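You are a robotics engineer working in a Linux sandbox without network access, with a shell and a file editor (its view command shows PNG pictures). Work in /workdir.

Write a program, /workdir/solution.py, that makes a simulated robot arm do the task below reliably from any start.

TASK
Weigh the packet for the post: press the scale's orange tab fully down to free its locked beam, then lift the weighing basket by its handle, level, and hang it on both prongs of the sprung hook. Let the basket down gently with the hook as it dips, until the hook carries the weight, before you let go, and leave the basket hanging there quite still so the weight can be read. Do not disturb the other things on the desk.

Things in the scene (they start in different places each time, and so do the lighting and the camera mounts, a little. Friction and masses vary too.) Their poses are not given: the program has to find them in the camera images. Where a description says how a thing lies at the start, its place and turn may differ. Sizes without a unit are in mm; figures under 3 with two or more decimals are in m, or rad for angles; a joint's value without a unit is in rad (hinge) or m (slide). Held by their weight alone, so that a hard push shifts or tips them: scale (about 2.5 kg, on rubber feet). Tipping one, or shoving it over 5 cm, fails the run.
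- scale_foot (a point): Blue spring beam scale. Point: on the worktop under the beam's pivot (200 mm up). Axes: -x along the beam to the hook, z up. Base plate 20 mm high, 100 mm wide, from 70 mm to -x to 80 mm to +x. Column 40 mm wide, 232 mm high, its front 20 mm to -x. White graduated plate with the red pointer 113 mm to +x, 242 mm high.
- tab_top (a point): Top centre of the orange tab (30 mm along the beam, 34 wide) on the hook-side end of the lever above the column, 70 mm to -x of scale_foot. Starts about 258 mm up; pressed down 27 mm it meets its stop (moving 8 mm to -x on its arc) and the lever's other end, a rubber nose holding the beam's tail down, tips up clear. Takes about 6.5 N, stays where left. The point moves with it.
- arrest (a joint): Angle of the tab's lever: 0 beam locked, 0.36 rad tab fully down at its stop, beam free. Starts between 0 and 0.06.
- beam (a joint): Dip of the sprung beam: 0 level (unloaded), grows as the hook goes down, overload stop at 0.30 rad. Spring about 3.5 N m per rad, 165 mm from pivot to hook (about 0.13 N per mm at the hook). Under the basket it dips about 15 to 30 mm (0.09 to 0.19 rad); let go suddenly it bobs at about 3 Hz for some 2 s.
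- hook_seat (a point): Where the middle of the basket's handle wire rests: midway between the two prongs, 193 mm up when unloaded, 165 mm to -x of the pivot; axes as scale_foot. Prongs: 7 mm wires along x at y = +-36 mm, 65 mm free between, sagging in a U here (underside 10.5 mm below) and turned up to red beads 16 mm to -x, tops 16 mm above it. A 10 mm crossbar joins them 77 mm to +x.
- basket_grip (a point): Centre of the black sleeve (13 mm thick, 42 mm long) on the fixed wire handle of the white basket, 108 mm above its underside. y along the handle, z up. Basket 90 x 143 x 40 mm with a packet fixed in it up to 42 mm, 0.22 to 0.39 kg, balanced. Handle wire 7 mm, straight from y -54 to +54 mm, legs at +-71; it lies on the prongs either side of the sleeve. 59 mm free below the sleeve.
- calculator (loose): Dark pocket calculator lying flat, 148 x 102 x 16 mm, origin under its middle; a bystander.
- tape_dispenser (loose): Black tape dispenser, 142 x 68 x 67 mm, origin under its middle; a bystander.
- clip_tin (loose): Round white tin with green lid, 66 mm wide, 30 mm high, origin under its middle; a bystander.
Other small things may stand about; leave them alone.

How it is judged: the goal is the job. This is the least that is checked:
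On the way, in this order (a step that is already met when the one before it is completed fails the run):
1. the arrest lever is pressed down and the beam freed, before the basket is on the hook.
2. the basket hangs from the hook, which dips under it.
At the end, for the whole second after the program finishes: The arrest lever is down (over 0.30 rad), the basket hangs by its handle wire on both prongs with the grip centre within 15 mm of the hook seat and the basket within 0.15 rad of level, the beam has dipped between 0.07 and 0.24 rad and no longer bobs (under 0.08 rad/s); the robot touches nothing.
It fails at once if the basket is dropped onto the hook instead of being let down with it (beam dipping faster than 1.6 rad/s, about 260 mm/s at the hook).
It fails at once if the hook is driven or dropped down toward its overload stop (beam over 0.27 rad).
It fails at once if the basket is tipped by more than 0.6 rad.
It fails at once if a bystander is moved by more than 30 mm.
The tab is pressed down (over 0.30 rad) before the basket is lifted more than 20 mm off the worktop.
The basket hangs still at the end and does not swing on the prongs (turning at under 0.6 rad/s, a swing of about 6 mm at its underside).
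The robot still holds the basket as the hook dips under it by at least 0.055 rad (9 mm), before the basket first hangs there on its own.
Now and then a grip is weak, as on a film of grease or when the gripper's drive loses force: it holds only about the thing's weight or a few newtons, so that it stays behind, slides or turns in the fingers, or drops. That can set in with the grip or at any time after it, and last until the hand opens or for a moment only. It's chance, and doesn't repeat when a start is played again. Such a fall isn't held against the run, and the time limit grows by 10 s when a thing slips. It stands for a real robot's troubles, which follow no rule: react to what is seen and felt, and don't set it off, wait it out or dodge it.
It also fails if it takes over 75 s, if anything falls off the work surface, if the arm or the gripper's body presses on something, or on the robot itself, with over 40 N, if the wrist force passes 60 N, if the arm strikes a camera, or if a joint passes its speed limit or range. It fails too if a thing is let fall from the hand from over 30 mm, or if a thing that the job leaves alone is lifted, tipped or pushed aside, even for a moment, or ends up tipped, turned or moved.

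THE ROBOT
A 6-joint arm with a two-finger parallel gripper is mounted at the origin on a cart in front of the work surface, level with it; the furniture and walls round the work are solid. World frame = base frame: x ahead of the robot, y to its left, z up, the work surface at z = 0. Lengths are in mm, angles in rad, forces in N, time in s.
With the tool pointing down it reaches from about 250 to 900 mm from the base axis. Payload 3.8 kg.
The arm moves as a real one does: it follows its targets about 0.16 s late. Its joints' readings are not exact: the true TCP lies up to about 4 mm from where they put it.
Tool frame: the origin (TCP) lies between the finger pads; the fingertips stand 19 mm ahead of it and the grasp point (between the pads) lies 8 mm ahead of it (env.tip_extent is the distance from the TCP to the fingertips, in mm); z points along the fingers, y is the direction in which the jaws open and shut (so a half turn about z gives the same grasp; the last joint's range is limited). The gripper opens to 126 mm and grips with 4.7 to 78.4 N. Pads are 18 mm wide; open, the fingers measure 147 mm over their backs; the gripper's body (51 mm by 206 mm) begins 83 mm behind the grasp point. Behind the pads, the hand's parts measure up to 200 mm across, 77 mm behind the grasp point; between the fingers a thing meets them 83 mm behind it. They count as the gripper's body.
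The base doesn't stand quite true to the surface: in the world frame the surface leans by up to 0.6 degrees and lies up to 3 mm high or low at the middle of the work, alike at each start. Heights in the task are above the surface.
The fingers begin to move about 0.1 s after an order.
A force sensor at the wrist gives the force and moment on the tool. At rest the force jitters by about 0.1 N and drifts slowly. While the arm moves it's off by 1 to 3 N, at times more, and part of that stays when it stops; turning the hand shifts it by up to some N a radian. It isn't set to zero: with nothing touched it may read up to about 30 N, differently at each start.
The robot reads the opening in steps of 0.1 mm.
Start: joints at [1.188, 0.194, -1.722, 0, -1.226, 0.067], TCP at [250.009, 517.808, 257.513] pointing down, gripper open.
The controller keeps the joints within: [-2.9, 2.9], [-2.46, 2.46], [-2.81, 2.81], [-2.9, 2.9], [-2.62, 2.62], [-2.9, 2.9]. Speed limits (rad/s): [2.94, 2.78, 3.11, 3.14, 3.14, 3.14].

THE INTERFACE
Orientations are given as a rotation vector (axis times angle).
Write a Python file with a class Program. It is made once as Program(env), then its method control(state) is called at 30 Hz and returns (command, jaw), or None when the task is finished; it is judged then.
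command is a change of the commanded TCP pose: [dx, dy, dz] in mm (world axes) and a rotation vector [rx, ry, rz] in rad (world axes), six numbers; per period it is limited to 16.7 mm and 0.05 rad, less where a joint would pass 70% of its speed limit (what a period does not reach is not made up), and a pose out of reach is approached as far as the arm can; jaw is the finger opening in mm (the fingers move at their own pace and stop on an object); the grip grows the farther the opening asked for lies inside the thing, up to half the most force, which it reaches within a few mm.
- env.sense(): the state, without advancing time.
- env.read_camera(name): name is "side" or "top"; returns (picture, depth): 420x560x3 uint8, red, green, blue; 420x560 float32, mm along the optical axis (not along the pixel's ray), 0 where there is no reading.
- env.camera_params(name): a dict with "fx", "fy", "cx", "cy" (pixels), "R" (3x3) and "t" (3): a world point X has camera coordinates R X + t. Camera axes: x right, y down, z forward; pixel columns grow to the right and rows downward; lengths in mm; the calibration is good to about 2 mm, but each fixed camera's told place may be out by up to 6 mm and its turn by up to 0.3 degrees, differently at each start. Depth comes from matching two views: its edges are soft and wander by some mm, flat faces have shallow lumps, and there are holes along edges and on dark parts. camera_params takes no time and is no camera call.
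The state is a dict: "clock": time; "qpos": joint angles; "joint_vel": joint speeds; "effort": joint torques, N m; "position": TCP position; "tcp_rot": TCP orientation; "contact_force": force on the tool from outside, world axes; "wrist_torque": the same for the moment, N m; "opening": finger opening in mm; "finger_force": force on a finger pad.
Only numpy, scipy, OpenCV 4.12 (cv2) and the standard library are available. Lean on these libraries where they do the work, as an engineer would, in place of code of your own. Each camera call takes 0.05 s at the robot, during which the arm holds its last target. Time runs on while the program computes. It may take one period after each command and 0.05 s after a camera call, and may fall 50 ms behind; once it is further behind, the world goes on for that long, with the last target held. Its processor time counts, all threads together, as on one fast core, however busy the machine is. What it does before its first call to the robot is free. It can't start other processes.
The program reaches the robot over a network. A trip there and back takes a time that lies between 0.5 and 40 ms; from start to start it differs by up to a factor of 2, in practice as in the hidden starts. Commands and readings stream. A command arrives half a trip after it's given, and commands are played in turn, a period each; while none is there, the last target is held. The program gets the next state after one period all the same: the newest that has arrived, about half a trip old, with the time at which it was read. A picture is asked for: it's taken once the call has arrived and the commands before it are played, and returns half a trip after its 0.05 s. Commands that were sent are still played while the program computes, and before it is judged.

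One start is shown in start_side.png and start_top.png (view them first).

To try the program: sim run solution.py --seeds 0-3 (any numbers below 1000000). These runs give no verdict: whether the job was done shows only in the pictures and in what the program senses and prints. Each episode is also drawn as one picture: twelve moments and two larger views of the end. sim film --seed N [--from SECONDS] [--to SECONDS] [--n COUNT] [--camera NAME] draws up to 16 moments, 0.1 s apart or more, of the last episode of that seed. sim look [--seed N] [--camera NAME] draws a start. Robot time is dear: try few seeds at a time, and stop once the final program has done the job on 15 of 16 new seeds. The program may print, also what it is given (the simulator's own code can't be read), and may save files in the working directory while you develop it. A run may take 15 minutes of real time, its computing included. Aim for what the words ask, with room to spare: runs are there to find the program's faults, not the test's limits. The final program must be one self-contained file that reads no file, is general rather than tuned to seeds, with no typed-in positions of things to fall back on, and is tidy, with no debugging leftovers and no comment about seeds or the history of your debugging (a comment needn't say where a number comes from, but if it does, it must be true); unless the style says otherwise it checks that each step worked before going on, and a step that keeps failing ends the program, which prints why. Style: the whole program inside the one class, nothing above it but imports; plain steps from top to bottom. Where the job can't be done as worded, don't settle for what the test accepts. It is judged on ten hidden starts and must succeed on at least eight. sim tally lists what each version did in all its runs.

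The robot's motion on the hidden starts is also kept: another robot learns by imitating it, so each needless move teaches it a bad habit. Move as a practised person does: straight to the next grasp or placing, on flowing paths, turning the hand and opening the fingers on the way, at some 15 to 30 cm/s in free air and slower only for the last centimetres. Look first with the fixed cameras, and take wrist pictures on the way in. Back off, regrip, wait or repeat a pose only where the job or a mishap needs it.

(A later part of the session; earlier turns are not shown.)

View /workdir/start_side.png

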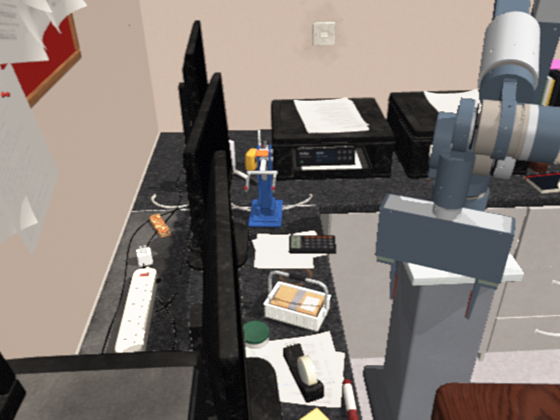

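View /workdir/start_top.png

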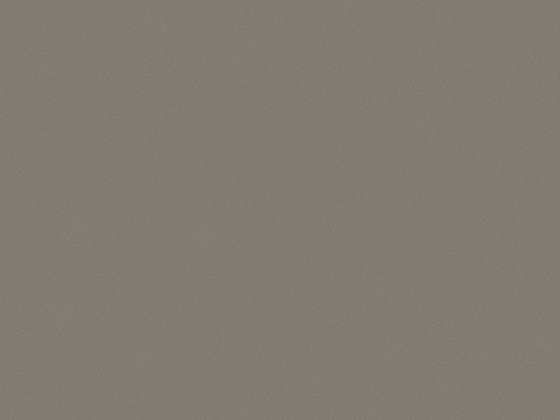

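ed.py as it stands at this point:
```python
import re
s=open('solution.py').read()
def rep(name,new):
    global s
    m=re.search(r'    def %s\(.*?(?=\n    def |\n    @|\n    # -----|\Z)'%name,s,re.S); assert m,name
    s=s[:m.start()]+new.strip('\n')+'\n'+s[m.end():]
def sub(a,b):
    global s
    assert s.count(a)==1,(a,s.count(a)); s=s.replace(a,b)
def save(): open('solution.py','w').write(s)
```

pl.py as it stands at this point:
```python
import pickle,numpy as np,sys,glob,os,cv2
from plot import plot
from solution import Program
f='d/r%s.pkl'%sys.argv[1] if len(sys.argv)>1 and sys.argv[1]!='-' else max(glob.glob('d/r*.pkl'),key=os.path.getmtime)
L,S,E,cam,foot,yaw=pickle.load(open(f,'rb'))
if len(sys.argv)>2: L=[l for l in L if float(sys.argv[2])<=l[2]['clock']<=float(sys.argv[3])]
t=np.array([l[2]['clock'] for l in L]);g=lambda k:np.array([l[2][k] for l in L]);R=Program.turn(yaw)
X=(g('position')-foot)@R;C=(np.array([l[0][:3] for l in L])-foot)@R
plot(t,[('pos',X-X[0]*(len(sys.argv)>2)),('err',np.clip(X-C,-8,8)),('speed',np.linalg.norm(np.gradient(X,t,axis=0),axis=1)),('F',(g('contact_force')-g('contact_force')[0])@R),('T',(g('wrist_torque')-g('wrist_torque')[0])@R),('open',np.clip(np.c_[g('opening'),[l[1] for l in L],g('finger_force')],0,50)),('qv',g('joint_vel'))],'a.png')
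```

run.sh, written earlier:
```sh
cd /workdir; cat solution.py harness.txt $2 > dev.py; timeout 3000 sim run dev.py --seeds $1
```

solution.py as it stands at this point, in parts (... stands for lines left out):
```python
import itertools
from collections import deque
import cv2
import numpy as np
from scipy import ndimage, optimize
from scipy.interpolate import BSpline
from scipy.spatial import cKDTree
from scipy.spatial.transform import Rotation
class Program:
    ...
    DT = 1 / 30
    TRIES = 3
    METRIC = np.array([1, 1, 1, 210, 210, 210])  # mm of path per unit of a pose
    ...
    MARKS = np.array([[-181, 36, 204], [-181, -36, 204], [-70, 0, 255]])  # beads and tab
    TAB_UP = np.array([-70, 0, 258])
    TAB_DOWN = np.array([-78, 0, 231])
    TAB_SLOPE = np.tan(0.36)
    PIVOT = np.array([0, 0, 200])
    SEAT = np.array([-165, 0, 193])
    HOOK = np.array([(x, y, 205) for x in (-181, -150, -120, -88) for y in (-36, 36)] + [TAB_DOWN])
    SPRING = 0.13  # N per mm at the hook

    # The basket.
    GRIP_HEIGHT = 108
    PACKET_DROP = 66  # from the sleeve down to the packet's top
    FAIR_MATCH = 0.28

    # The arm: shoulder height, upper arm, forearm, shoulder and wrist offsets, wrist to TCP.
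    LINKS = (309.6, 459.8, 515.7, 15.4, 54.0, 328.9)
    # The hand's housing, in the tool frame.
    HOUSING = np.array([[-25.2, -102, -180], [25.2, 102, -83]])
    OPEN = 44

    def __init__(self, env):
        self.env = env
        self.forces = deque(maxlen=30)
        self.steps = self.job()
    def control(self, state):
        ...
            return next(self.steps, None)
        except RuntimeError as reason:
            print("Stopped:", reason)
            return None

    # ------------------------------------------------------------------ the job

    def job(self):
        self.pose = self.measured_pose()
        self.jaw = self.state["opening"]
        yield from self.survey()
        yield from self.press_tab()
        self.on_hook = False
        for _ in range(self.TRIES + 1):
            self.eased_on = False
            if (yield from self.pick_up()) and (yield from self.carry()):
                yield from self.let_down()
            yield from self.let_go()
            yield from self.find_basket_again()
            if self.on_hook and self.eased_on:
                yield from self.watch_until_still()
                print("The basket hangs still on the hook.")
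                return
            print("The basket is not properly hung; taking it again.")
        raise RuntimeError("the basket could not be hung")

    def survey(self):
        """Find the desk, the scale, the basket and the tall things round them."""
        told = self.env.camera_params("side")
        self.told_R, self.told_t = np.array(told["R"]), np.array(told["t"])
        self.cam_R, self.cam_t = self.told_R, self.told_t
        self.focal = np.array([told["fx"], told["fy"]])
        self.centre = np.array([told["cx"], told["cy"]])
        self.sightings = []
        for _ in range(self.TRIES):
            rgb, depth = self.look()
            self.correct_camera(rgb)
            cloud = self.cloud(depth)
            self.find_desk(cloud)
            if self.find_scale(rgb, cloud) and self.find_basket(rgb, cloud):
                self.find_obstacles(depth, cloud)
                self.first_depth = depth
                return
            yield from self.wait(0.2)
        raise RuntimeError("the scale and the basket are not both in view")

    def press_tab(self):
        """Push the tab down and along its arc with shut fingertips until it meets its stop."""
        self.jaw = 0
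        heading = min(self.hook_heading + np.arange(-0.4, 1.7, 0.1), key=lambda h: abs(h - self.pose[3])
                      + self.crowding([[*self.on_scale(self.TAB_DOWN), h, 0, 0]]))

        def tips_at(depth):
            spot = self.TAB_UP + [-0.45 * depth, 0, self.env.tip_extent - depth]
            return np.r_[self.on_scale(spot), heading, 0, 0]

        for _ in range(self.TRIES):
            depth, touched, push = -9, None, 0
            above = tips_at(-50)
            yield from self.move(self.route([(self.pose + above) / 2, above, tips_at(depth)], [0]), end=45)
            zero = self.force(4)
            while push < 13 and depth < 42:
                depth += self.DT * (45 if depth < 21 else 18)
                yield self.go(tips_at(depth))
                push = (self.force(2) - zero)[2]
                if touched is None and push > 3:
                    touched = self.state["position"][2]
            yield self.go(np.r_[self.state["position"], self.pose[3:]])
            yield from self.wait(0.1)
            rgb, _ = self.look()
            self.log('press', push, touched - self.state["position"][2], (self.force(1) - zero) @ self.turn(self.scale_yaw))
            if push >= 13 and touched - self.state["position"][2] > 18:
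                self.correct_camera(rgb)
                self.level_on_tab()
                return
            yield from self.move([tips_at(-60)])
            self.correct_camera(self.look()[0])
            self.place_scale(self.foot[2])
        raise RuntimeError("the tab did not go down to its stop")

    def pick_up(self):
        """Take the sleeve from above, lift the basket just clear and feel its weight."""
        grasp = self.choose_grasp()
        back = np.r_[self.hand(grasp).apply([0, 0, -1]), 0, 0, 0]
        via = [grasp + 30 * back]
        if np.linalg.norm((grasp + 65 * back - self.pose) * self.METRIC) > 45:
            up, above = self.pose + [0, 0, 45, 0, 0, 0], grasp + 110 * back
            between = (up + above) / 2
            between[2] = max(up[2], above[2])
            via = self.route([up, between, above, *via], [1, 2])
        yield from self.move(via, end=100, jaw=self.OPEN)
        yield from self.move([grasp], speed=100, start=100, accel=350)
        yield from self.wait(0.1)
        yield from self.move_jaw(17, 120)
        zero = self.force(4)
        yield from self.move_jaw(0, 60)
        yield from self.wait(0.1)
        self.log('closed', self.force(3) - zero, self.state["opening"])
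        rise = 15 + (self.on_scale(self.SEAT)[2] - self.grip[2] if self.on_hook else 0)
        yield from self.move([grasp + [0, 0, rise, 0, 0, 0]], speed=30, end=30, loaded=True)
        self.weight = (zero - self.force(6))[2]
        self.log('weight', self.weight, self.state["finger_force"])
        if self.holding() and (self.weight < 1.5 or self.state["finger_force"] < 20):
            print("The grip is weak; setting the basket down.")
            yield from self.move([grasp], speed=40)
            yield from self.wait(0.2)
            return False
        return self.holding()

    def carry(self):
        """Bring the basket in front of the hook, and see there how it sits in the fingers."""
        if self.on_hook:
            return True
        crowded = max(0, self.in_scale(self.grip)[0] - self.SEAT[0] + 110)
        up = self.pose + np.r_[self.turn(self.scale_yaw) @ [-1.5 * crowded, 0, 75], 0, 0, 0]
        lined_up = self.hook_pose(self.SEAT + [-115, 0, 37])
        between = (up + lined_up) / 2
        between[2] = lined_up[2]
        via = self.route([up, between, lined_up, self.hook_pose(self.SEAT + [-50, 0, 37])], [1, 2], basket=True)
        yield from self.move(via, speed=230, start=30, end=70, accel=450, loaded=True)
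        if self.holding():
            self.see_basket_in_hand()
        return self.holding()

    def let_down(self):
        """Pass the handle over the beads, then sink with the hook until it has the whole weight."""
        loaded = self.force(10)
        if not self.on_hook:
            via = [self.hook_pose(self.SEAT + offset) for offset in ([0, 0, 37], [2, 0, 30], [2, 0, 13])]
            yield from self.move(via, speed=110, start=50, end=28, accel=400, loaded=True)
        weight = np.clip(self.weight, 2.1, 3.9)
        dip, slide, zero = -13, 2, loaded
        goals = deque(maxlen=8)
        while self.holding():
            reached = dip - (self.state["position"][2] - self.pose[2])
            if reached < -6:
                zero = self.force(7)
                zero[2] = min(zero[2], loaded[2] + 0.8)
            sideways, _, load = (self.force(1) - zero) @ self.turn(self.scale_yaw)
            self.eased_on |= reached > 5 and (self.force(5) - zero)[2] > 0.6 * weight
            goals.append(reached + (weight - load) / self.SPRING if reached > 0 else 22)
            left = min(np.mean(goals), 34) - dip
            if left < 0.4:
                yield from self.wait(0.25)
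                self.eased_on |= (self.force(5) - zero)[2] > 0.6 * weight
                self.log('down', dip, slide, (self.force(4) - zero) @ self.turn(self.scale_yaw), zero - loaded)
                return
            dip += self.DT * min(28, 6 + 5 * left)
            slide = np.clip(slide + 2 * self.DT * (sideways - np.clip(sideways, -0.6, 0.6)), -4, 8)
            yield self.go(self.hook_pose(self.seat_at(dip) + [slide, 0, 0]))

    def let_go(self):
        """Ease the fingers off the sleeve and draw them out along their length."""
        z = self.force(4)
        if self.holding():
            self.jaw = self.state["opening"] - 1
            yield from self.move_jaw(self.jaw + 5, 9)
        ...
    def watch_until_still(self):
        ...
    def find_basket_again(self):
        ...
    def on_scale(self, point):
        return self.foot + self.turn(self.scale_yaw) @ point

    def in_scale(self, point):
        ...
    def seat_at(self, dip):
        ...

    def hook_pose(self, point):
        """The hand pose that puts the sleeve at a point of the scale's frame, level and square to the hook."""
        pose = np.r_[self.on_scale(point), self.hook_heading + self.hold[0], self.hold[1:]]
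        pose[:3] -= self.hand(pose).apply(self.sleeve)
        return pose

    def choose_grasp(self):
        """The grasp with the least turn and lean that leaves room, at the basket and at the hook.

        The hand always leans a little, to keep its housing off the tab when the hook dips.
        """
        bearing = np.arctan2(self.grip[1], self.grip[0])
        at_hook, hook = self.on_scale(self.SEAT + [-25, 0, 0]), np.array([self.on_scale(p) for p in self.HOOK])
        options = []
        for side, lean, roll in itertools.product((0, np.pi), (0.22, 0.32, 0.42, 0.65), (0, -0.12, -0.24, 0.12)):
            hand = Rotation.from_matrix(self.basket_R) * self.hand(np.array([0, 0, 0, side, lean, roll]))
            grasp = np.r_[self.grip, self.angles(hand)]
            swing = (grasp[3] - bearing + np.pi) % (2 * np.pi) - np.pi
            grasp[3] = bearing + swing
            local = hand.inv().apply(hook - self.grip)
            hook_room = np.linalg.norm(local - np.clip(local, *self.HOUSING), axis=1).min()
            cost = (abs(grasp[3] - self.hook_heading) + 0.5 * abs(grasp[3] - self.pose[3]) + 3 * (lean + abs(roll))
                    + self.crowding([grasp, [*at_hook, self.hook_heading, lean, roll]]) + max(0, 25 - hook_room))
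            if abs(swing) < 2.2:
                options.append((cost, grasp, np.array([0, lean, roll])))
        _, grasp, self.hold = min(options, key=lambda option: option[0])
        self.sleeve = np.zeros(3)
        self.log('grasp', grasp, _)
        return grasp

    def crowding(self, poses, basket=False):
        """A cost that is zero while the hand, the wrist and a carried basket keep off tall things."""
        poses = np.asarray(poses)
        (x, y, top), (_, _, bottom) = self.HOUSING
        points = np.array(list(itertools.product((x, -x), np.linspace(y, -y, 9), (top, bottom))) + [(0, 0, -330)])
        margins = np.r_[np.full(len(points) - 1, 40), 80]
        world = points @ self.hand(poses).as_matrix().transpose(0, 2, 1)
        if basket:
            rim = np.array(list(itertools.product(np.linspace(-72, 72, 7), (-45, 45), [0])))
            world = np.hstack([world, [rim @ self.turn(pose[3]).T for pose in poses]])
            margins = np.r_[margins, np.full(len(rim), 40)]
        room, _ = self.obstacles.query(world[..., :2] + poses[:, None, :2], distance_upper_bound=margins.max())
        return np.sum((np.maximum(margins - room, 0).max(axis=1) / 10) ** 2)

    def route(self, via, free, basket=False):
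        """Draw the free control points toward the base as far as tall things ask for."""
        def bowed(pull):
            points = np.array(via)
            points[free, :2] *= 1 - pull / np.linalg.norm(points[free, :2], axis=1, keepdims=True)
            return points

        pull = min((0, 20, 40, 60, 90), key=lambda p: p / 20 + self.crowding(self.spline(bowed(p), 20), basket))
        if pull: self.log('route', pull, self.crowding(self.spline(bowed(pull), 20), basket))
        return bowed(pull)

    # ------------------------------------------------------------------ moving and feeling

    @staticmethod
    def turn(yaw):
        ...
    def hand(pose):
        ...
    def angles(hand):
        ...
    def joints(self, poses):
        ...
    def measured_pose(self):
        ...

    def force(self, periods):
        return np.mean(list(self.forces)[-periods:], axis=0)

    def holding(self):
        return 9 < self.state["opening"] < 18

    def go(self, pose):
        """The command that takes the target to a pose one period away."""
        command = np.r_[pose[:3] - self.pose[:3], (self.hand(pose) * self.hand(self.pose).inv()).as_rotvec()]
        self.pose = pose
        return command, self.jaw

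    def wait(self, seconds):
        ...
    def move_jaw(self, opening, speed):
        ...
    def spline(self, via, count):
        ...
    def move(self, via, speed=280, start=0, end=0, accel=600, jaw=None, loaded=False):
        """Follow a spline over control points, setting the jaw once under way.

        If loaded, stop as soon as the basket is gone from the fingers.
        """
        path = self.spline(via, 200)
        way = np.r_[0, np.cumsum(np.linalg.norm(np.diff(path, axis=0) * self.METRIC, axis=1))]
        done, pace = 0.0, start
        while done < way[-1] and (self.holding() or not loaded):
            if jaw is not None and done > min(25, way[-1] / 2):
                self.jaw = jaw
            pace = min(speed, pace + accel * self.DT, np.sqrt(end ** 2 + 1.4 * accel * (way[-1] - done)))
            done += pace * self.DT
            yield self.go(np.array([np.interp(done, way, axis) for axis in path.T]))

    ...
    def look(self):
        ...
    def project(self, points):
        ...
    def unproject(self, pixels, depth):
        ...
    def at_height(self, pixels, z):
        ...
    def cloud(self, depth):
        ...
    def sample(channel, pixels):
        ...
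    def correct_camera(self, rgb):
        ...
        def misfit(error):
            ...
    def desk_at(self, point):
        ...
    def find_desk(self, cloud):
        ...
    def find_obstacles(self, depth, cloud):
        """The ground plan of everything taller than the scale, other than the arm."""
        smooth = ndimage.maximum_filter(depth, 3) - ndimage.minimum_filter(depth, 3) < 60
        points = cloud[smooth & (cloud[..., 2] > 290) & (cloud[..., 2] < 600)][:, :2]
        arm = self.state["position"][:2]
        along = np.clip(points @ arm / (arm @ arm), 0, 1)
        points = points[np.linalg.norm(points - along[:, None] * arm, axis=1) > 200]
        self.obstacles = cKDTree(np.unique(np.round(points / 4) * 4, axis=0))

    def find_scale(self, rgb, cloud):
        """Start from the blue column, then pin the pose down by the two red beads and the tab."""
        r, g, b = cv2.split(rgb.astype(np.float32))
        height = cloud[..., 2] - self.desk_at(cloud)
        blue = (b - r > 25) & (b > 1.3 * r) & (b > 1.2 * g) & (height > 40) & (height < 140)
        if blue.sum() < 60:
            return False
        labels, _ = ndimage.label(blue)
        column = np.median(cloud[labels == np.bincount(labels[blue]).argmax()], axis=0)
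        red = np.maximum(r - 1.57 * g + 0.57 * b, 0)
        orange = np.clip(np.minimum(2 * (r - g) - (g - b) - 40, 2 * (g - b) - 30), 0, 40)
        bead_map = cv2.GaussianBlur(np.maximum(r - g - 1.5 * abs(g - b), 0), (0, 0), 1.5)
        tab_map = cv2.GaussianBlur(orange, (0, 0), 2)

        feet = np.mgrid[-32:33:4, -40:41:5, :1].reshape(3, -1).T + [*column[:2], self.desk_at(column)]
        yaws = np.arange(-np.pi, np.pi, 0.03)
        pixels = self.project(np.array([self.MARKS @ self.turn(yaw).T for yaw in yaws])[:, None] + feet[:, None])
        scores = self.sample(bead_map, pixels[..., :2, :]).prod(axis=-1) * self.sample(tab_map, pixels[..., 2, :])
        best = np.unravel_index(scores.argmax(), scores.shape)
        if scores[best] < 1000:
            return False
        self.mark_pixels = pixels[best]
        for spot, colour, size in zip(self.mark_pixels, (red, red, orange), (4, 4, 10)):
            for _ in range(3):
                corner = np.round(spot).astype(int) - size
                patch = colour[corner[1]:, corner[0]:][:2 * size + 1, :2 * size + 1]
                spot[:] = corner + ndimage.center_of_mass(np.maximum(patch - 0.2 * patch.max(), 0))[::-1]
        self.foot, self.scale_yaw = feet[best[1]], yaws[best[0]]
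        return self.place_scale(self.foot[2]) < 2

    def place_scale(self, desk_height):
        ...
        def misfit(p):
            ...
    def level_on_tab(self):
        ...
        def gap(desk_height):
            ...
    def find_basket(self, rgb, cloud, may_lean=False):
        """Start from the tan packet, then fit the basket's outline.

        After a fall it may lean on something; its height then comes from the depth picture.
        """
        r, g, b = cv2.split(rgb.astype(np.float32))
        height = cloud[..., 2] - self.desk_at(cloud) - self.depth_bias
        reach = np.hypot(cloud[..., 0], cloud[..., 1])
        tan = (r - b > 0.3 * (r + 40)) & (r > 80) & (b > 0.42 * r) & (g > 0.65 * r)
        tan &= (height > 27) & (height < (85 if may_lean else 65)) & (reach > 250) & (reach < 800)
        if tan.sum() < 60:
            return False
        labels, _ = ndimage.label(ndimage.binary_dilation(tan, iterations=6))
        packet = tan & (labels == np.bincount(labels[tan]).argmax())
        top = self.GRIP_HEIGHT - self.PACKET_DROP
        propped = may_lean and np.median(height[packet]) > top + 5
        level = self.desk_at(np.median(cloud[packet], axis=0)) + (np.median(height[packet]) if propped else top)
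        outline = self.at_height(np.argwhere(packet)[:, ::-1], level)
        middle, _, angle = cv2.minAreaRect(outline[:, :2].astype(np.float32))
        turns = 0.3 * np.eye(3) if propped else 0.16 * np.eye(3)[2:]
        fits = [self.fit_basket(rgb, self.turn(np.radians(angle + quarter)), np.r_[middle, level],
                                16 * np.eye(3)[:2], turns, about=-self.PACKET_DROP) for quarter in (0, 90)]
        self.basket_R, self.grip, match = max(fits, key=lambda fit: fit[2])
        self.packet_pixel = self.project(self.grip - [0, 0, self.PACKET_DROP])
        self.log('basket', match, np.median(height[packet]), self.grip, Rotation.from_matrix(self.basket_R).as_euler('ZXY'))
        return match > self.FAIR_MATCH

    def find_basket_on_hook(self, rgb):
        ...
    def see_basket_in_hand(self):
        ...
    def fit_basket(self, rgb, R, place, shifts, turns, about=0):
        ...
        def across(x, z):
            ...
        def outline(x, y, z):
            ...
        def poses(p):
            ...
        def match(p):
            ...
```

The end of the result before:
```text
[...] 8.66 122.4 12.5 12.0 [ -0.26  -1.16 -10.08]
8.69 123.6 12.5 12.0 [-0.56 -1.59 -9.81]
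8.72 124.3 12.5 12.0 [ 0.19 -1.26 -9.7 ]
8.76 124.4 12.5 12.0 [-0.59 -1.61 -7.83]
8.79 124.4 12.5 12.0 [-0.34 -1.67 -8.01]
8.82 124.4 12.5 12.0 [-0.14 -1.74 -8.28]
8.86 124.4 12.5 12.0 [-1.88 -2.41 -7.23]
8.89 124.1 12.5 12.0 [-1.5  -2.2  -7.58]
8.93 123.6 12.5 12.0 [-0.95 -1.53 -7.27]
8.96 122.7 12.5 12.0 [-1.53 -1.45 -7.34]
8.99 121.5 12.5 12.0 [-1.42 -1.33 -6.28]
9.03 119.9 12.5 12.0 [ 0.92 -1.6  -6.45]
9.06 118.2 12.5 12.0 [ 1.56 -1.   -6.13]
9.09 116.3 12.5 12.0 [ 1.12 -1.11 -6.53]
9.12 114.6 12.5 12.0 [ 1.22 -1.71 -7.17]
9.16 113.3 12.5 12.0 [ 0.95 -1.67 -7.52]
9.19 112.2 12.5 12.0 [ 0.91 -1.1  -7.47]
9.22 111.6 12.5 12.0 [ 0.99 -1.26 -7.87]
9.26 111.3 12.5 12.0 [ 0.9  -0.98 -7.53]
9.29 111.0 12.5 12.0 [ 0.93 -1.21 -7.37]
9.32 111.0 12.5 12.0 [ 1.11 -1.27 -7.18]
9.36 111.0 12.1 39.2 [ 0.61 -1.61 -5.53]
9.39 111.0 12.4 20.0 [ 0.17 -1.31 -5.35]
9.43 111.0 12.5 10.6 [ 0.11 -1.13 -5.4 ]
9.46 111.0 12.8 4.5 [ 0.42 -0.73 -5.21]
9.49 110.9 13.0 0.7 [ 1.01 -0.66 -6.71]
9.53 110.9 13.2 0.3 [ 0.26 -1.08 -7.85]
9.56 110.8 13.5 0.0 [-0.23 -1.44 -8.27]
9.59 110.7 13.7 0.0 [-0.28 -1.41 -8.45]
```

```bash
cd /workdir; cat > e3.py <<'E'
from ed import *
rep('job','''
    def job(self):
        self.pose = self.measured_pose()
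        self.jaw = self.state["opening"]
        self.on_hook = False
        yield from self.survey()
        yield from self.press_tab()
        for _ in range(self.TRIES + 1):
            self.eased_on = False
            if (yield from self.pick_up()) and (yield from self.carry()):
                yield from self.let_down()
            yield from self.let_go()
            yield from self.find_basket_again()
            if self.on_hook and self.eased_on:
                yield from self.watch_until_still()
                print("The basket hangs still on the hook.")
                return
            print("The basket is not properly hung.")
        raise RuntimeError("the basket could not be hung")
''')
sub('''        heading = min(self.hook_heading + np.arange(-0.4, 1.7, 0.1), key=lambda h: abs(h - self.pose[3])
                      + self.crowding([[*self.on_scale(self.TAB_DOWN), h, 0, 0]]))
''','''        options = np.array([[*self.on_scale(self.TAB_DOWN), heading, 0, 0] for heading in np.arange(-0.5, 1.6, 0.1)])
        heading = options[np.argmin(abs(options[:, 3] - self.pose[3]) + self.crowding(options)), 3]
''')
sub("> 18:\n                self.correct","> 15:\n                self.correct")
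rep('pick_up','''
    def pick_up(self):
        """Take the sleeve from above, lift the basket just clear and feel its weight."""
        self.choose_tuck()
        grasp = self.choose_grasp()
        back = np.r_[self.hand(grasp).apply([0, 0, -1]), 0, 0, 0]
        via = [grasp + 30 * back]
        if np.linalg.norm((grasp + 65 * back - self.pose) * self.METRIC) > 45:
            up, above = self.pose + [0, 0, 45, 0, 0, 0], grasp + 110 * back
            between = (up + above) / 2
            between[2] = max(up[2], above[2])
            via = self.route([up, between, above, *via], [1, 2])
        yield from self.move(via, end=100, jaw=self.OPEN)
        yield from self.move([grasp], speed=100, start=100, accel=350)
        yield from self.wait(0.1)

        clear = 9 + (self.on_scale(self.SEAT)[2] - self.grip[2] if self.on_hook else 0)
        for _ in range(self.TRIES):
            yield from self.move_jaw(17, 120)
            zero = self.force(4)
            yield from self.move_jaw(0, 60)
            yield from self.wait(0.1)
            self.log('closed', self.force(3) - zero, self.state["opening"], self.state["position"] - grasp[:3])
            start = self.state["position"][2]
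            while self.firm() and self.state["position"][2] < start + clear and self.pose[2] < start + clear + 20:
                yield self.go(self.pose + [0, 0, 32 * self.DT, 0, 0, 0])
            self.weight = (zero - self.force(7))[2]
            self.log('weight', self.weight, self.state["finger_force"])
            if not self.holding():
                return False
            if self.firm() and self.weight > 1.6:
                return True
            print("The grip is weak; gripping afresh.")
            yield from self.move([grasp], speed=40)
            yield from self.wait(0.2)
            self.jaw = self.state["opening"]
            yield from self.move_jaw(self.OPEN, 120)
            yield from self.wait(0.15)
        return False
''')
rep('carry','''
    def carry(self):
        """Bring the handle over the beads to just above the seat, and see how it sits in the fingers."""
        via = [self.hook_pose(self.SEAT + [1, 0, 14])]
        if not self.on_hook:
            x, y, _ = self.in_scale(self.grip) - self.SEAT
            inward = np.array([1, np.clip(y / min(x, -1), -0.45, 0.45), 0])
            via = [self.hook_pose(self.SEAT - ahead * inward + [1, 0, 41]) for ahead in (100, 40, 0)] + via
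            out_from_under = self.turn(self.scale_yaw) @ [-1.5 * max(0, x + 110), 0, 0]
            up = self.pose + np.r_[out_from_under + [0, 0, 70], 0, 0, 0]
            via = self.route([up, (up + via[0]) / 2, *via], [1, 2], basket=True)
        yield from self.move(via, speed=230, start=32, accel=350, loaded=True)
        self.laden = self.force(8)
        yield from self.wait(0.17)
        if self.holding():
            self.see_basket_in_hand()
        return self.holding()
''')
rep('let_down','''
    def let_down(self):
        """Sink with the hook, giving way along the prongs, until it has the whole weight."""
        zero = self.force(3)
        zero[2] = min(zero[2], self.laden[2] + 0.8)  # in case the handle has slid onto the prongs already
        yield from self.move([self.hook_pose(self.SEAT + [1, 0, 10])], speed=40, end=32, loaded=True)
        weight = np.clip(self.weight, 2.1, 3.9)
        dip, slide, blocked = -10, 1, False
        goals = deque(maxlen=8)
        while self.holding():
            reached = dip - (self.state["position"][2] - self.pose[2])
            along, aside, load = (self.force(1) - zero) @ self.turn(self.scale_yaw)
            self.eased_on |= reached > 5 and (self.force(5) - zero)[2] > 1.4
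            goals.append(reached + (weight - load) / self.SPRING if reached > 0 else 22)
            left = min(np.mean(goals), 35) - dip
            blocked |= -aside * np.sign(self.tuck) > 3.5
            if left > 0.4:
                dip += self.DT * min(30, 6 + 5 * left)
            elif abs(self.tuck) > 0.2 and not blocked:
                self.tuck -= np.sign(self.tuck) * 0.6 * self.DT
            else:
                yield from self.wait(0.25)
                self.eased_on |= (self.force(5) - zero)[2] > 1.4
                self.log('down', dip, slide, self.tuck, (self.force(4) - zero) @ self.turn(self.scale_yaw), zero - self.laden)
                return
            slide = np.clip(slide + 2 * self.DT * (along - np.clip(along, -0.6, 0.6)), -4, 7)
            yield self.go(self.hook_pose(self.seat_at(dip) + [slide, 0, 0]))
''')
rep('hook_pose','''
    def tucked(self, point, tuck):
        """The sleeve's place and the handle's heading for a point of the scale's frame.

        A tuck of up to 1 either way keeps the basket off something beside the hook: it slides
        the handle across the prongs, then also swivels it about the prong on that side.
        """
        shift = -9 * np.clip(3 * tuck, -1, 1)
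        swivel = 0.52 * (tuck - np.clip(tuck, -1 / 3, 1 / 3))
        return self.on_scale(point + [45 * np.tan(abs(swivel)), shift, 0]), self.hook_heading + swivel

    def hook_pose(self, point):
        """The hand pose that holds the basket level with its sleeve at a point of the scale's frame."""
        place, heading = self.tucked(point, self.tuck)
        pose = np.r_[place, heading + self.hold[0], self.hold[1:]]
        pose[:3] -= self.hand(pose).apply(self.sleeve)
        return pose

    def choose_tuck(self):
        """The least tuck that leaves the basket room at the hook."""
        def cost(tuck):
            place, heading = self.tucked(self.SEAT, tuck)
            room, _ = self.obstacles.query((self.RIM @ self.turn(heading).T + place)[:, :2])
            return abs(tuck) + max(0, 14 - room.min())

        self.tuck = min(np.linspace(-1, 1, 21), key=cost)
''')
rep('choose_grasp','''
    def choose_grasp(self):
        """The grasp with the least turn and lean that leaves room, at the basket and at the hook.

        The hand always leans a little, to keep its housing off the tab when the hook dips.
        """
        options = np.array(list(itertools.product((0, np.pi), np.arange(0.22, 0.75, 0.1), np.arange(-3, 4) * 0.12)))
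        places = np.tile(self.grip, (len(options), 1))
        hands = Rotation.from_matrix(self.basket_R) * self.hand(np.c_[places, options])
        grasps = np.c_[places, self.angles(hands)]
        bearing = np.arctan2(self.grip[1], self.grip[0])
        grasps[:, 3] = bearing + (grasps[:, 3] - bearing + np.pi) % (2 * np.pi) - np.pi
        holds = options * [0, 1, 1]
        place, heading = self.tucked(self.SEAT, self.tuck)
        hangs = np.c_[np.tile(place, (len(holds), 1)), holds + [heading, 0, 0]]

        hook = (self.on_scale(self.HOOK) - self.grip) @ hands.as_matrix()
        hook_room = np.linalg.norm(hook - np.clip(hook, *self.HOUSING), axis=2).min(axis=1)
        cost = (abs(grasps[:, 3] - heading) + 0.5 * abs(grasps[:, 3] - self.pose[3]) + 4 * abs(holds).sum(axis=1)
                + np.maximum(25 - hook_room, 0) + sum(self.crowding(p) + self.strain(p) for p in (grasps, hangs)))
        best = cost.argmin()
        self.hold, self.sleeve = holds[best], np.zeros(3)
        self.log('grasp', grasps[best], cost[best], self.tuck)
        return grasps[best]

    def strain(self, poses):
        """A cost that is zero while the wrist stays well bent and within its range."""
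        twist, bend, spin = abs(self.joints(poses)[:, 3:].T)
        return 40 * (np.maximum(0.4 - bend, 0) + np.maximum(twist - 1.4, 0) + np.maximum(spin - 2.4, 0))
''')
rep('crowding','''
    def crowding(self, poses, basket=False):
        """A cost per pose that is zero while the hand, the wrist and a carried basket keep off tall things."""
        (x, y, top), (_, _, bottom) = self.HOUSING
        points = np.array(list(itertools.product((x, 0, -x), np.linspace(y, -y, 7), (top, bottom + 8)))
                          + [(0, 0, -self.LINKS[-1])])
        margins = np.r_[np.full(len(points) - 1, 40), 85]
        world = points @ self.hand(poses).as_matrix().transpose(0, 2, 1)
        if basket:
            world = np.hstack([world, [self.RIM @ self.turn(pose[3]).T for pose in poses]])
            margins = np.r_[margins, np.full(len(self.RIM), 30)]
        room, _ = self.obstacles.query(world[..., :2] + poses[:, None, :2], distance_upper_bound=margins.max())
        return (np.maximum(margins - room, 0).max(axis=1) / 10) ** 3
''')
sub("self.crowding(self.spline(bowed(p), 20), basket))\n        if pull: self.log('route', pull, self.crowding(self.spline(bowed(pull), 20), basket))",
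    "self.crowding(self.spline(bowed(p), 20), basket).sum())\n        if pull: self.log('route', pull)")
sub('''        return self.foot + self.turn(self.scale_yaw) @ point''','''        return self.foot + point @ self.turn(self.scale_yaw).T''')
sub('''    FAIR_MATCH''','''    RIM = np.array(list(itertools.product(np.linspace(-72, 72, 7), (-45, 0, 45), [0])))
    FAIR_MATCH''')
sub('''    def go(self''','''    def firm(self):
        return self.holding() and self.state["finger_force"] > 20

    def go(self''')
sub('''        way = np.r_[0, np.cumsum(np.linalg.norm(np.diff(path, axis=0) * self.METRIC, axis=1))]
''','''        strides = np.linalg.norm(np.diff(path, axis=0) * self.METRIC, axis=1)
        joint_strides = abs(np.diff(np.unwrap(self.joints(path), axis=0), axis=0)).max(axis=1)
        way = np.r_[0, np.cumsum(np.maximum(strides, joint_strides * speed / self.JOINT_SPEED))]
''')
sub('''    # The hand's housing, in the tool frame.
''','''    JOINT_SPEED = 1.6
    # The hand's housing, in the tool frame.
''')
sub("np.unique(np.round(points / 4) * 4, axis=0)","np.unique(np.round(points / 2) * 2, axis=0)")
sub("2 * (r - g) - (g - b) - 40","2 * (r - g) - (g - b) - 40")
save()
E
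python3 e3.py; cat > t8.py <<'E'
import pickle,glob,time,numpy as np,sys
from solution import *
np.set_printoptions(precision=2,suppress=True,linewidth=200)
class Env:
    tip_extent=19
    def __init__(s,o): s.o=o
    def camera_params(s,n): return s.o[n][1]
    def read_camera(s,n): return s.o[n][0]
    def sense(s): return s.o['st']
Program.log=lambda s,*a:None
def room(P,path,basket):
    pts=np.array(list(itertools.product((-25.5,25.5),np.linspace(-103,103,21),(-180,-75))));w=pts@P.hand(path).as_matrix().transpose(0,2,1)+path[:,None,:3]
    r=P.obstacles.query(w[...,:2])[0].min()
    rb=P.obstacles.query(np.array([P.RIM@P.turn(p[3]).T+p[:3] for p in path])[...,:2])[0].min() if basket else 99
    q=P.joints(path);return 'hand %3.0f bask %3.0f q4 %.2f q5 %.2f q6 %.2f'%(r,rb,abs(q[:,3]).max(),abs(q[:,4]).min(),abs(q[:,5]).max())
def test(P):
    paths=[]
    def mv(via,**k):
        paths.append(P.spline(via,100));P.pose=np.array(via[-1]);return;yield
    P.move=mv
    P.pose=np.r_[P.on_scale(np.array([-80,0,250])),1.1,0,0]
    o=np.array([[*P.on_scale(P.TAB_DOWN),h,0,0] for h in np.arange(-0.5,1.6,0.1)]);P.pose[3]=o[np.argmin(abs(o[:,3]-1.12)+P.crowding(o)),3]
    t=time.time();next(P.pick_up());t=time.time()-t;g=P.pose.copy();P.pose=g+[0,0,16,0,0,0];next(P.carry())
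    c=P.in_scale(paths[2][:,:3])-P.SEAT
    print(g,'tuck %.1f'%P.tuck,'|',room(P,np.vstack(paths[:2]),0),'|',room(P,paths[2],1),'bead %.0f'%np.hypot(c[:,0]+16,c[:,2]-11)[:-6].min(),'%.2f'%t)
for f in sorted(glob.glob('d/a*.pkl')):
    o=pickle.load(open(f,'rb'));P=Program(Env(o));P.control(o['st']);test(P)
print()
for g in ([552,261],[545,200],[520,320]):
  for a in np.arange(0,3.1,.4):
    P.grip=np.r_[g,108.];P.basket_R=P.turn(a);test(P)
E
timeout 600 python3 t8.py
```

```text
[450.64 253.08 111.18   1.68   0.22   0.  ] tuck 0.0 | hand  89 bask  99 q4 0.18 q5 0.67 q6 1.28 | hand  87 bask 108 q4 0.25 q5 0.70 q6 0.90 bead 23 0.05
[553.34 260.09 108.38   1.98   0.62   0.24] tuck 0.0 | hand  29 bask  99 q4 1.45 q5 0.36 q6 1.26 | hand  29 bask  19 q4 1.34 q5 0.37 q6 0.71 bead 23 0.04
[497.45 179.34 112.93  -0.76   0.22  -0.24] tuck 0.0 | hand  37 bask  99 q4 0.32 q5 1.06 q6 1.51 | hand  37 bask  87 q4 0.37 q5 0.82 q6 1.50 bead 23 0.04
[502.1  196.76 107.96   0.29   0.22   0.  ] tuck 1.0 | hand  34 bask  99 q4 0.26 q5 0.96 q6 0.71 | hand  55 bask  11 q4 0.25 q5 0.99 q6 0.43 bead 30 0.04
[472.34 243.02 112.76  -0.48   0.22  -0.  ] tuck 0.0 | hand  48 bask  99 q4 0.14 q5 1.13 q6 1.32 | hand  54 bask  66 q4 0.24 q5 1.13 q6 1.15 bead 23 0.06
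[493.98 331.62 109.38   0.59   0.22   0.  ] tuck 0.0 | hand  52 bask  99 q4 0.26 q5 0.98 q6 1.21 | hand  52 bask  34 q4 0.26 q5 1.00 q6 0.66 bead 23 0.04
[458.77 241.32 107.83   0.43   0.22   0.  ] tuck 0.0 | hand  54 bask  99 q4 0.26 q5 0.94 q6 1.35 | hand 131 bask  85 q4 0.26 q5 0.97 q6 0.41 bead 23 0.05
[502.39 201.72 116.89   0.13   0.22   0.  ] tuck 0.0 | hand  67 bask  99 q4 0.23 q5 1.02 q6 1.22 | hand 100 bask  57 q4 0.25 q5 1.05 q6 0.56 bead 23 0.04
[497.63 174.96 110.38   0.66   0.22   0.  ] tuck 0.0 | hand  36 bask  99 q4 0.29 q5 0.85 q6 0.99 | hand  77 bask  44 q4 0.28 q5 0.89 q6 0.51 bead 23 0.05
[528.52 216.06 108.52   2.42   0.42   0.  ] tuck 0.0 | hand  35 bask  99 q4 0.41 q5 0.52 q6 2.41 | hand  35 bask  48 q4 0.50 q5 0.56 q6 2.38 bead 23 0.06
[467.36 257.51 108.46  -0.88   0.22  -0.12] tuck 0.0 | hand  31 bask  99 q4 0.18 q5 1.14 q6 1.59 | hand  36 bask  91 q4 0.28 q5 0.92 q6 1.59 bead 23 0.05
[490.36 202.69 110.76  -0.86   0.22  -0.24] tuck 0.0 | hand  32 bask  99 q4 0.29 q5 1.10 q6 1.61 | hand  36 bask  39 q4 0.37 q5 0.94 q6 1.60 bead 23 0.04
[476.81 200.65 113.66   0.25   0.22   0.  ] tuck 0.0 | hand  53 bask  99 q4 0.25 q5 0.97 q6 1.28 | hand 135 bask  91 q4 0.25 q5 1.01 q6 0.49 bead 23 0.04
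[445.15 311.02 109.25  -0.13   0.22   0.  ] tuck 0.0 | hand  78 bask  99 q4 0.16 q5 1.10 q6 1.34 | hand 117 bask  94 q4 0.25 q5 1.06 q6 0.97 bead 23 0.03
[449.38 275.28 110.31   1.63   0.22   0.  ] tuck 0.0 | hand  55 bask  99 q4 0.21 q5 0.68 q6 1.23 | hand  50 bask  42 q4 0.25 q5 0.72 q6 0.79 bead 23 0.04
[526.22 162.65 112.17   0.76   0.22   0.  ] tuck 0.0 | hand  31 bask  99 q4 0.29 q5 0.83 q6 0.93 | hand  63 bask  53 q4 0.28 q5 0.86 q6 0.11 bead 23 0.04

[552.   261.   108.     0.     0.22  -0.12] tuck 0.0 | hand  30 bask  99 q4 0.30 q5 0.97 q6 0.93 | hand  42 bask   2 q4 0.30 q5 0.92 q6 0.79 bead 23 0.03
[552.   261.   108.     0.4    0.22   0.  ] tuck 0.0 | hand  30 bask  99 q4 0.26 q5 0.99 q6 0.93 | hand  59 bask  15 q4 0.25 q5 1.02 q6 0.36 bead 23 0.04
[552.   261.   108.     0.8    0.22   0.  ] tuck 0.0 | hand  30 bask  99 q4 0.28 q5 0.88 q6 0.93 | hand  38 bask  13 q4 0.27 q5 0.91 q6 0.12 bead 23 0.04
[552.   261.   108.     1.2    0.22   0.  ] tuck 0.0 | hand  29 bask  99 q4 0.26 q5 0.78 q6 0.93 | hand  32 bask   6 q4 0.25 q5 0.81 q6 0.44 bead 23 0.03
[552.   261.   108.     1.6    0.32  -0.36] tuck 0.0 | hand  30 bask  99 q4 0.51 q5 0.50 q6 1.70 | hand  35 bask  23 q4 0.49 q5 0.53 q6 1.67 bead 23 0.04
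[552.   261.   108.     2.     0.52  -0.24] tuck 0.0 | hand  29 bask  99 q4 0.73 q5 0.44 q6 2.34 | hand  34 bask  40 q4 0.74 q5 0.41 q6 2.29 bead 23 0.03
[552.   261.   108.     2.4    0.52   0.  ] tuck 0.0 | hand  28 bask  99 q4 0.56 q5 0.42 q6 2.49 | hand  28 bask  34 q4 0.64 q5 0.45 q6 2.45 bead 23 0.04
[552.   261.   108.     2.8    0.32   0.24] tuck 0.0 | hand  27 bask  99 q4 0.15 q5 0.45 q6 2.33 | hand  30 bask  15 q4 0.47 q5 0.48 q6 2.33 bead 23 0.04
[545.   200.   108.     0.     0.22   0.  ] tuck 0.0 | hand  30 bask  99 q4 0.22 q5 1.05 q6 0.93 | hand  45 bask  49 q4 0.25 q5 1.05 q6 0.64 bead 23 0.03
[545.   200.   108.     0.4    0.22   0.  ] tuck 0.0 | hand  31 bask  99 q4 0.27 q5 0.95 q6 0.93 | hand  65 bask  41 q4 0.26 q5 0.98 q6 0.29 bead 23 0.04
[545.   200.   108.     0.8    0.22   0.  ] tuck 0.0 | hand  29 bask  99 q4 0.29 q5 0.84 q6 0.93 | hand  46 bask  41 q4 0.28 q5 0.87 q6 0.11 bead 23 0.04
[545.   200.   108.     1.2    0.22   0.  ] tuck 0.0 | hand  30 bask  99 q4 0.25 q5 0.74 q6 0.93 | hand  36 bask  45 q4 0.25 q5 0.78 q6 0.53 bead 23 0.04
[545.   200.   108.     1.6    0.22   0.  ] tuck 0.0 | hand  29 bask  99 q4 0.15 q5 0.68 q6 1.03 | hand  38 bask  45 q4 0.25 q5 0.71 q6 1.03 bead 23 0.03
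[545.   200.   108.     2.     0.22   0.  ] tuck 0.0 | hand  30 bask  99 q4 0.04 q5 0.66 q6 1.59 | hand  36 bask  46 q4 0.25 q5 0.70 q6 1.59 bead 23 0.04
[545.   200.   108.     2.4    0.22   0.  ] tuck 0.0 | hand  28 bask  99 q4 0.15 q5 0.71 q6 2.14 | hand  38 bask  42 q4 0.25 q5 0.74 q6 2.14 bead 23 0.04
[545.   200.   108.    -0.34   0.22  -0.24] tuck 0.0 | hand  32 bask  99 q4 0.40 q5 0.94 q6 1.16 | hand  34 bask  40 q4 0.40 q5 0.78 q6 1.15 bead 23 0.04
[520.   320.   108.     0.     0.22   0.  ] tuck 0.0 | hand  30 bask  99 q4 0.19 q5 1.12 q6 0.93 | hand  63 bask  20 q4 0.25 q5 1.05 q6 0.79 bead 23 0.05
[520.   320.   108.     0.4    0.22   0.  ] tuck 0.0 | hand  29 bask  99 q4 0.24 q5 1.02 q6 0.93 | hand  65 bask  22 q4 0.25 q5 1.05 q6 0.45 bead 23 0.04
[520.   320.   108.     0.8    0.22   0.  ] tuck 0.0 | hand  29 bask  99 q4 0.28 q5 0.92 q6 0.93 | hand  36 bask  15 q4 0.27 q5 0.94 q6 0.14 bead 23 0.04
[520.   320.   108.     1.2    0.42   0.  ] tuck 0.0 | hand  28 bask  99 q4 0.60 q5 0.73 q6 0.93 | hand  34 bask  23 q4 0.58 q5 0.75 q6 0.32 bead 23 0.04
[520.   320.   108.     1.6    0.52   0.  ] tuck 0.0 | hand  27 bask  99 q4 0.86 q5 0.46 q6 0.93 | hand  43 bask  39 q4 0.80 q5 0.49 q6 0.41 bead 23 0.04
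[520.   320.   108.     2.     0.42  -0.  ] tuck 0.0 | hand  29 bask  99 q4 0.25 q5 0.40 q6 1.15 | hand  34 bask  45 q4 0.50 q5 0.44 q6 1.16 bead 23 0.04
[520.   320.   108.     2.4    0.42   0.  ] tuck 0.0 | hand  27 bask  99 q4 0.25 q5 0.46 q6 2.05 | hand  32 bask  23 q4 0.50 q5 0.49 q6 2.04 bead 23 0.04
[520.   320.   108.    -0.34   0.22  -0.12] tuck 0.0 | hand  30 bask  99 q4 0.24 q5 1.10 q6 1.18 | hand  37 bask  16 q4 0.28 q5 0.92 q6 1.17 bead 23 0.04
```

```bash
cd /workdir; bash run.sh 1,4,5,6 | grep -v -e before -e "drawn"; python3 pl.py 49366 7.5 16
```

View /workdir/a.png

```text
seed 1: ran (17.27 s, 0.26 s of it while the program computed)
  peaks (forces smoothed over 0.04 s; joint_speed as a share of its limit): {'wrist_N': 21.93, 'joint_speed': 0.41}
  printed:
    0.06 hand [0.55 0.85] 8.893
    0.22 basket 0.543 38.566 [553.32 259.88 108.56] [1.98 0.   0.  ]
    4.40 press 13.772 22.033 [ 2.99 -1.68 21.33]
    4.40 hand [-0.85 -0.55] 8.934
    4.45 desk [-0.23  0.28] -3.005 0.058
    4.45 after [ 445.56 -191.54    0.06] -1.697 [551.68 261.17 109.81]
    4.45 grasp [551.68 261.17 109.81   1.98   0.62   0.24] 9.443 0.0
    7.88 closed [-1.36  0.65  3.87] 12.096 [0.19 0.52 1.14]
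    8.42 weight 3.96 39.152
    8.42 route 60
    12.03 in hand [-0.4  -0.    8.26] [0.03 0.03 0.  ] 0.42
    13.72 down 26.198 1.773 0.0 [ 0.75 -0.11  3.27] [ 0.38  0.95 -0.19]
    14.49 released [-0.94  0.03  0.41]
    15.22 hang [-162.59   -2.4   164.04] [-0.03 -0.    0.  ] 0.55
    15.97 still 4 [0.05 0.04]
    The basket hangs still on the hook.
    KEY 47074
seed 4: ran (18.46 s, 0.31 s of it while the program computed)
  peaks (forces smoothed over 0.04 s; joint_speed as a share of its limit): {'wrist_N': 21.24, 'joint_speed': 0.27}
  printed:
    0.07 hand [-1.6   1.85] 9.105
    0.27 basket 0.705 38.701 [501.84 196.73 107.92] [0.29 0.   0.  ]
    4.80 press 14.035 22.14 [ 3.81 -2.47 20.7 ]
    4.80 hand [-1.15  0.85] 6.825
    4.80 desk [-0.2   0.19] -0.766 -0.145
    4.80 after [ 514.31 -230.34   -0.14] -1.977 [500.83 195.1  109.3 ]
    4.86 grasp [500.83 195.1  109.3    0.29   0.22   0.  ] 1.334 1.0
    8.06 closed [-0.15 -1.05  3.96] 12.096 [0.67 0.54 1.31]
    8.12 weight -2.867 11.282
    The grip is weak; gripping afresh.
    9.46 closed [1.11 0.6  2.33] 12.096 [0.4  0.41 1.1 ]
    10.06 weight 3.799 39.199
    10.06 route 90
    12.71 in hand [-1.48 -0.    7.52] [ 0.    0.01 -0.  ] 0.481
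    14.81 down 13.3 0.684 0.48 [ 1.77 -7.5   5.41] [ 0.15  0.56 -0.6 ]
    15.57 released [-2.87  8.12 -1.52]
    16.32 hang [-162.59  -11.95  163.99] [-0.03 -0.02  0.  ] 0.47
    17.15 still 4 [0.  0.1]
    The basket hangs still on the hook.
    KEY 49366
seed 5: ran (16.67 s, 0.31 s of it while the program computed)
  peaks (forces smoothed over 0.04 s; joint_speed as a share of its limit): {'wrist_N': 23.52, 'joint_speed': 0.33}
  printed:
    0.07 hand [0.7 1. ] 9.484
    0.28 basket 0.809 38.339 [493.95 331.39 109.52] [0.59 0.   0.  ]
    4.51 press 15.137 23.109 [ 2.87 -1.91 23.36]
    4.51 hand [-1.7   0.15] 9.156
    4.51 desk [-0.1   0.21] -1.869 0.206
    4.51 after [ 439.44 -165.19    0.21] -1.823 [491.97 329.29 109.92]
    4.56 grasp [491.97 329.29 109.92   0.59   0.22   0.  ] 1.976 0.0
    7.96 closed [-0.52 -1.06  3.56] 12.096 [0.6  0.69 1.4 ]
    8.56 weight 4.15 39.199
    11.41 in hand [-1.5  -0.    3.51] [ 0.01 -0.01 -0.  ] 0.622
    13.04 down 24.297 1.011 0.0 [-0.29  0.46  3.67] [-0.23  0.64 -0.92]
    13.81 released [ 0.52 -0.09  0.39]
    14.56 hang [-162.59    0.78  165.63] [ 0.   -0.01  0.  ] 0.635
    15.37 still 4 [0.05 0.1 ]
    The basket hangs still on the hook.
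    KEY 47315
seed 6: ran (16.26 s, 0.24 s of it while the program computed)
  peaks (forces smoothed over 0.04 s; joint_speed as a share of its limit): {'wrist_N': 28.67, 'joint_speed': 0.36}
  printed:
    0.07 hand [2.15 3.55] 8.978
    0.20 basket 0.701 39.341 [458.74 241.37 108.18] [0.43 0.   0.  ]
    4.70 press 16.85 19.958 [ 4.   -7.   27.28]
    4.70 hand [-1.45 -1.45] 9.08
    4.75 desk [0.09 0.19] -5.471 -0.946
    4.75 after [ 522.57 -236.13   -0.95] -1.135 [456.12 242.87 108.54]
    4.75 grasp [456.12 242.87 108.54   0.43   0.22   0.  ] 1.213 0.0
    8.18 closed [-0.66 -0.5   3.03] 12.096 [0.52 0.65 1.26]
    8.78 weight 2.697 39.183
    11.40 in hand [-1.35  0.    2.14] [-0. -0. -0.] 0.458
    12.60 down 13.825 1.0 0.0 [-0.03  0.25  2.48] [-0.11  0.47 -0.94]
    13.37 released [0.13 0.1  0.02]
    14.12 hang [-162.59   -1.74  171.47] [-0.02  0.   -0.  ] 0.455
    14.94 still 4 [0.09 0.04]
    The basket hangs still on the hook.
    KEY 47683
4 run
```

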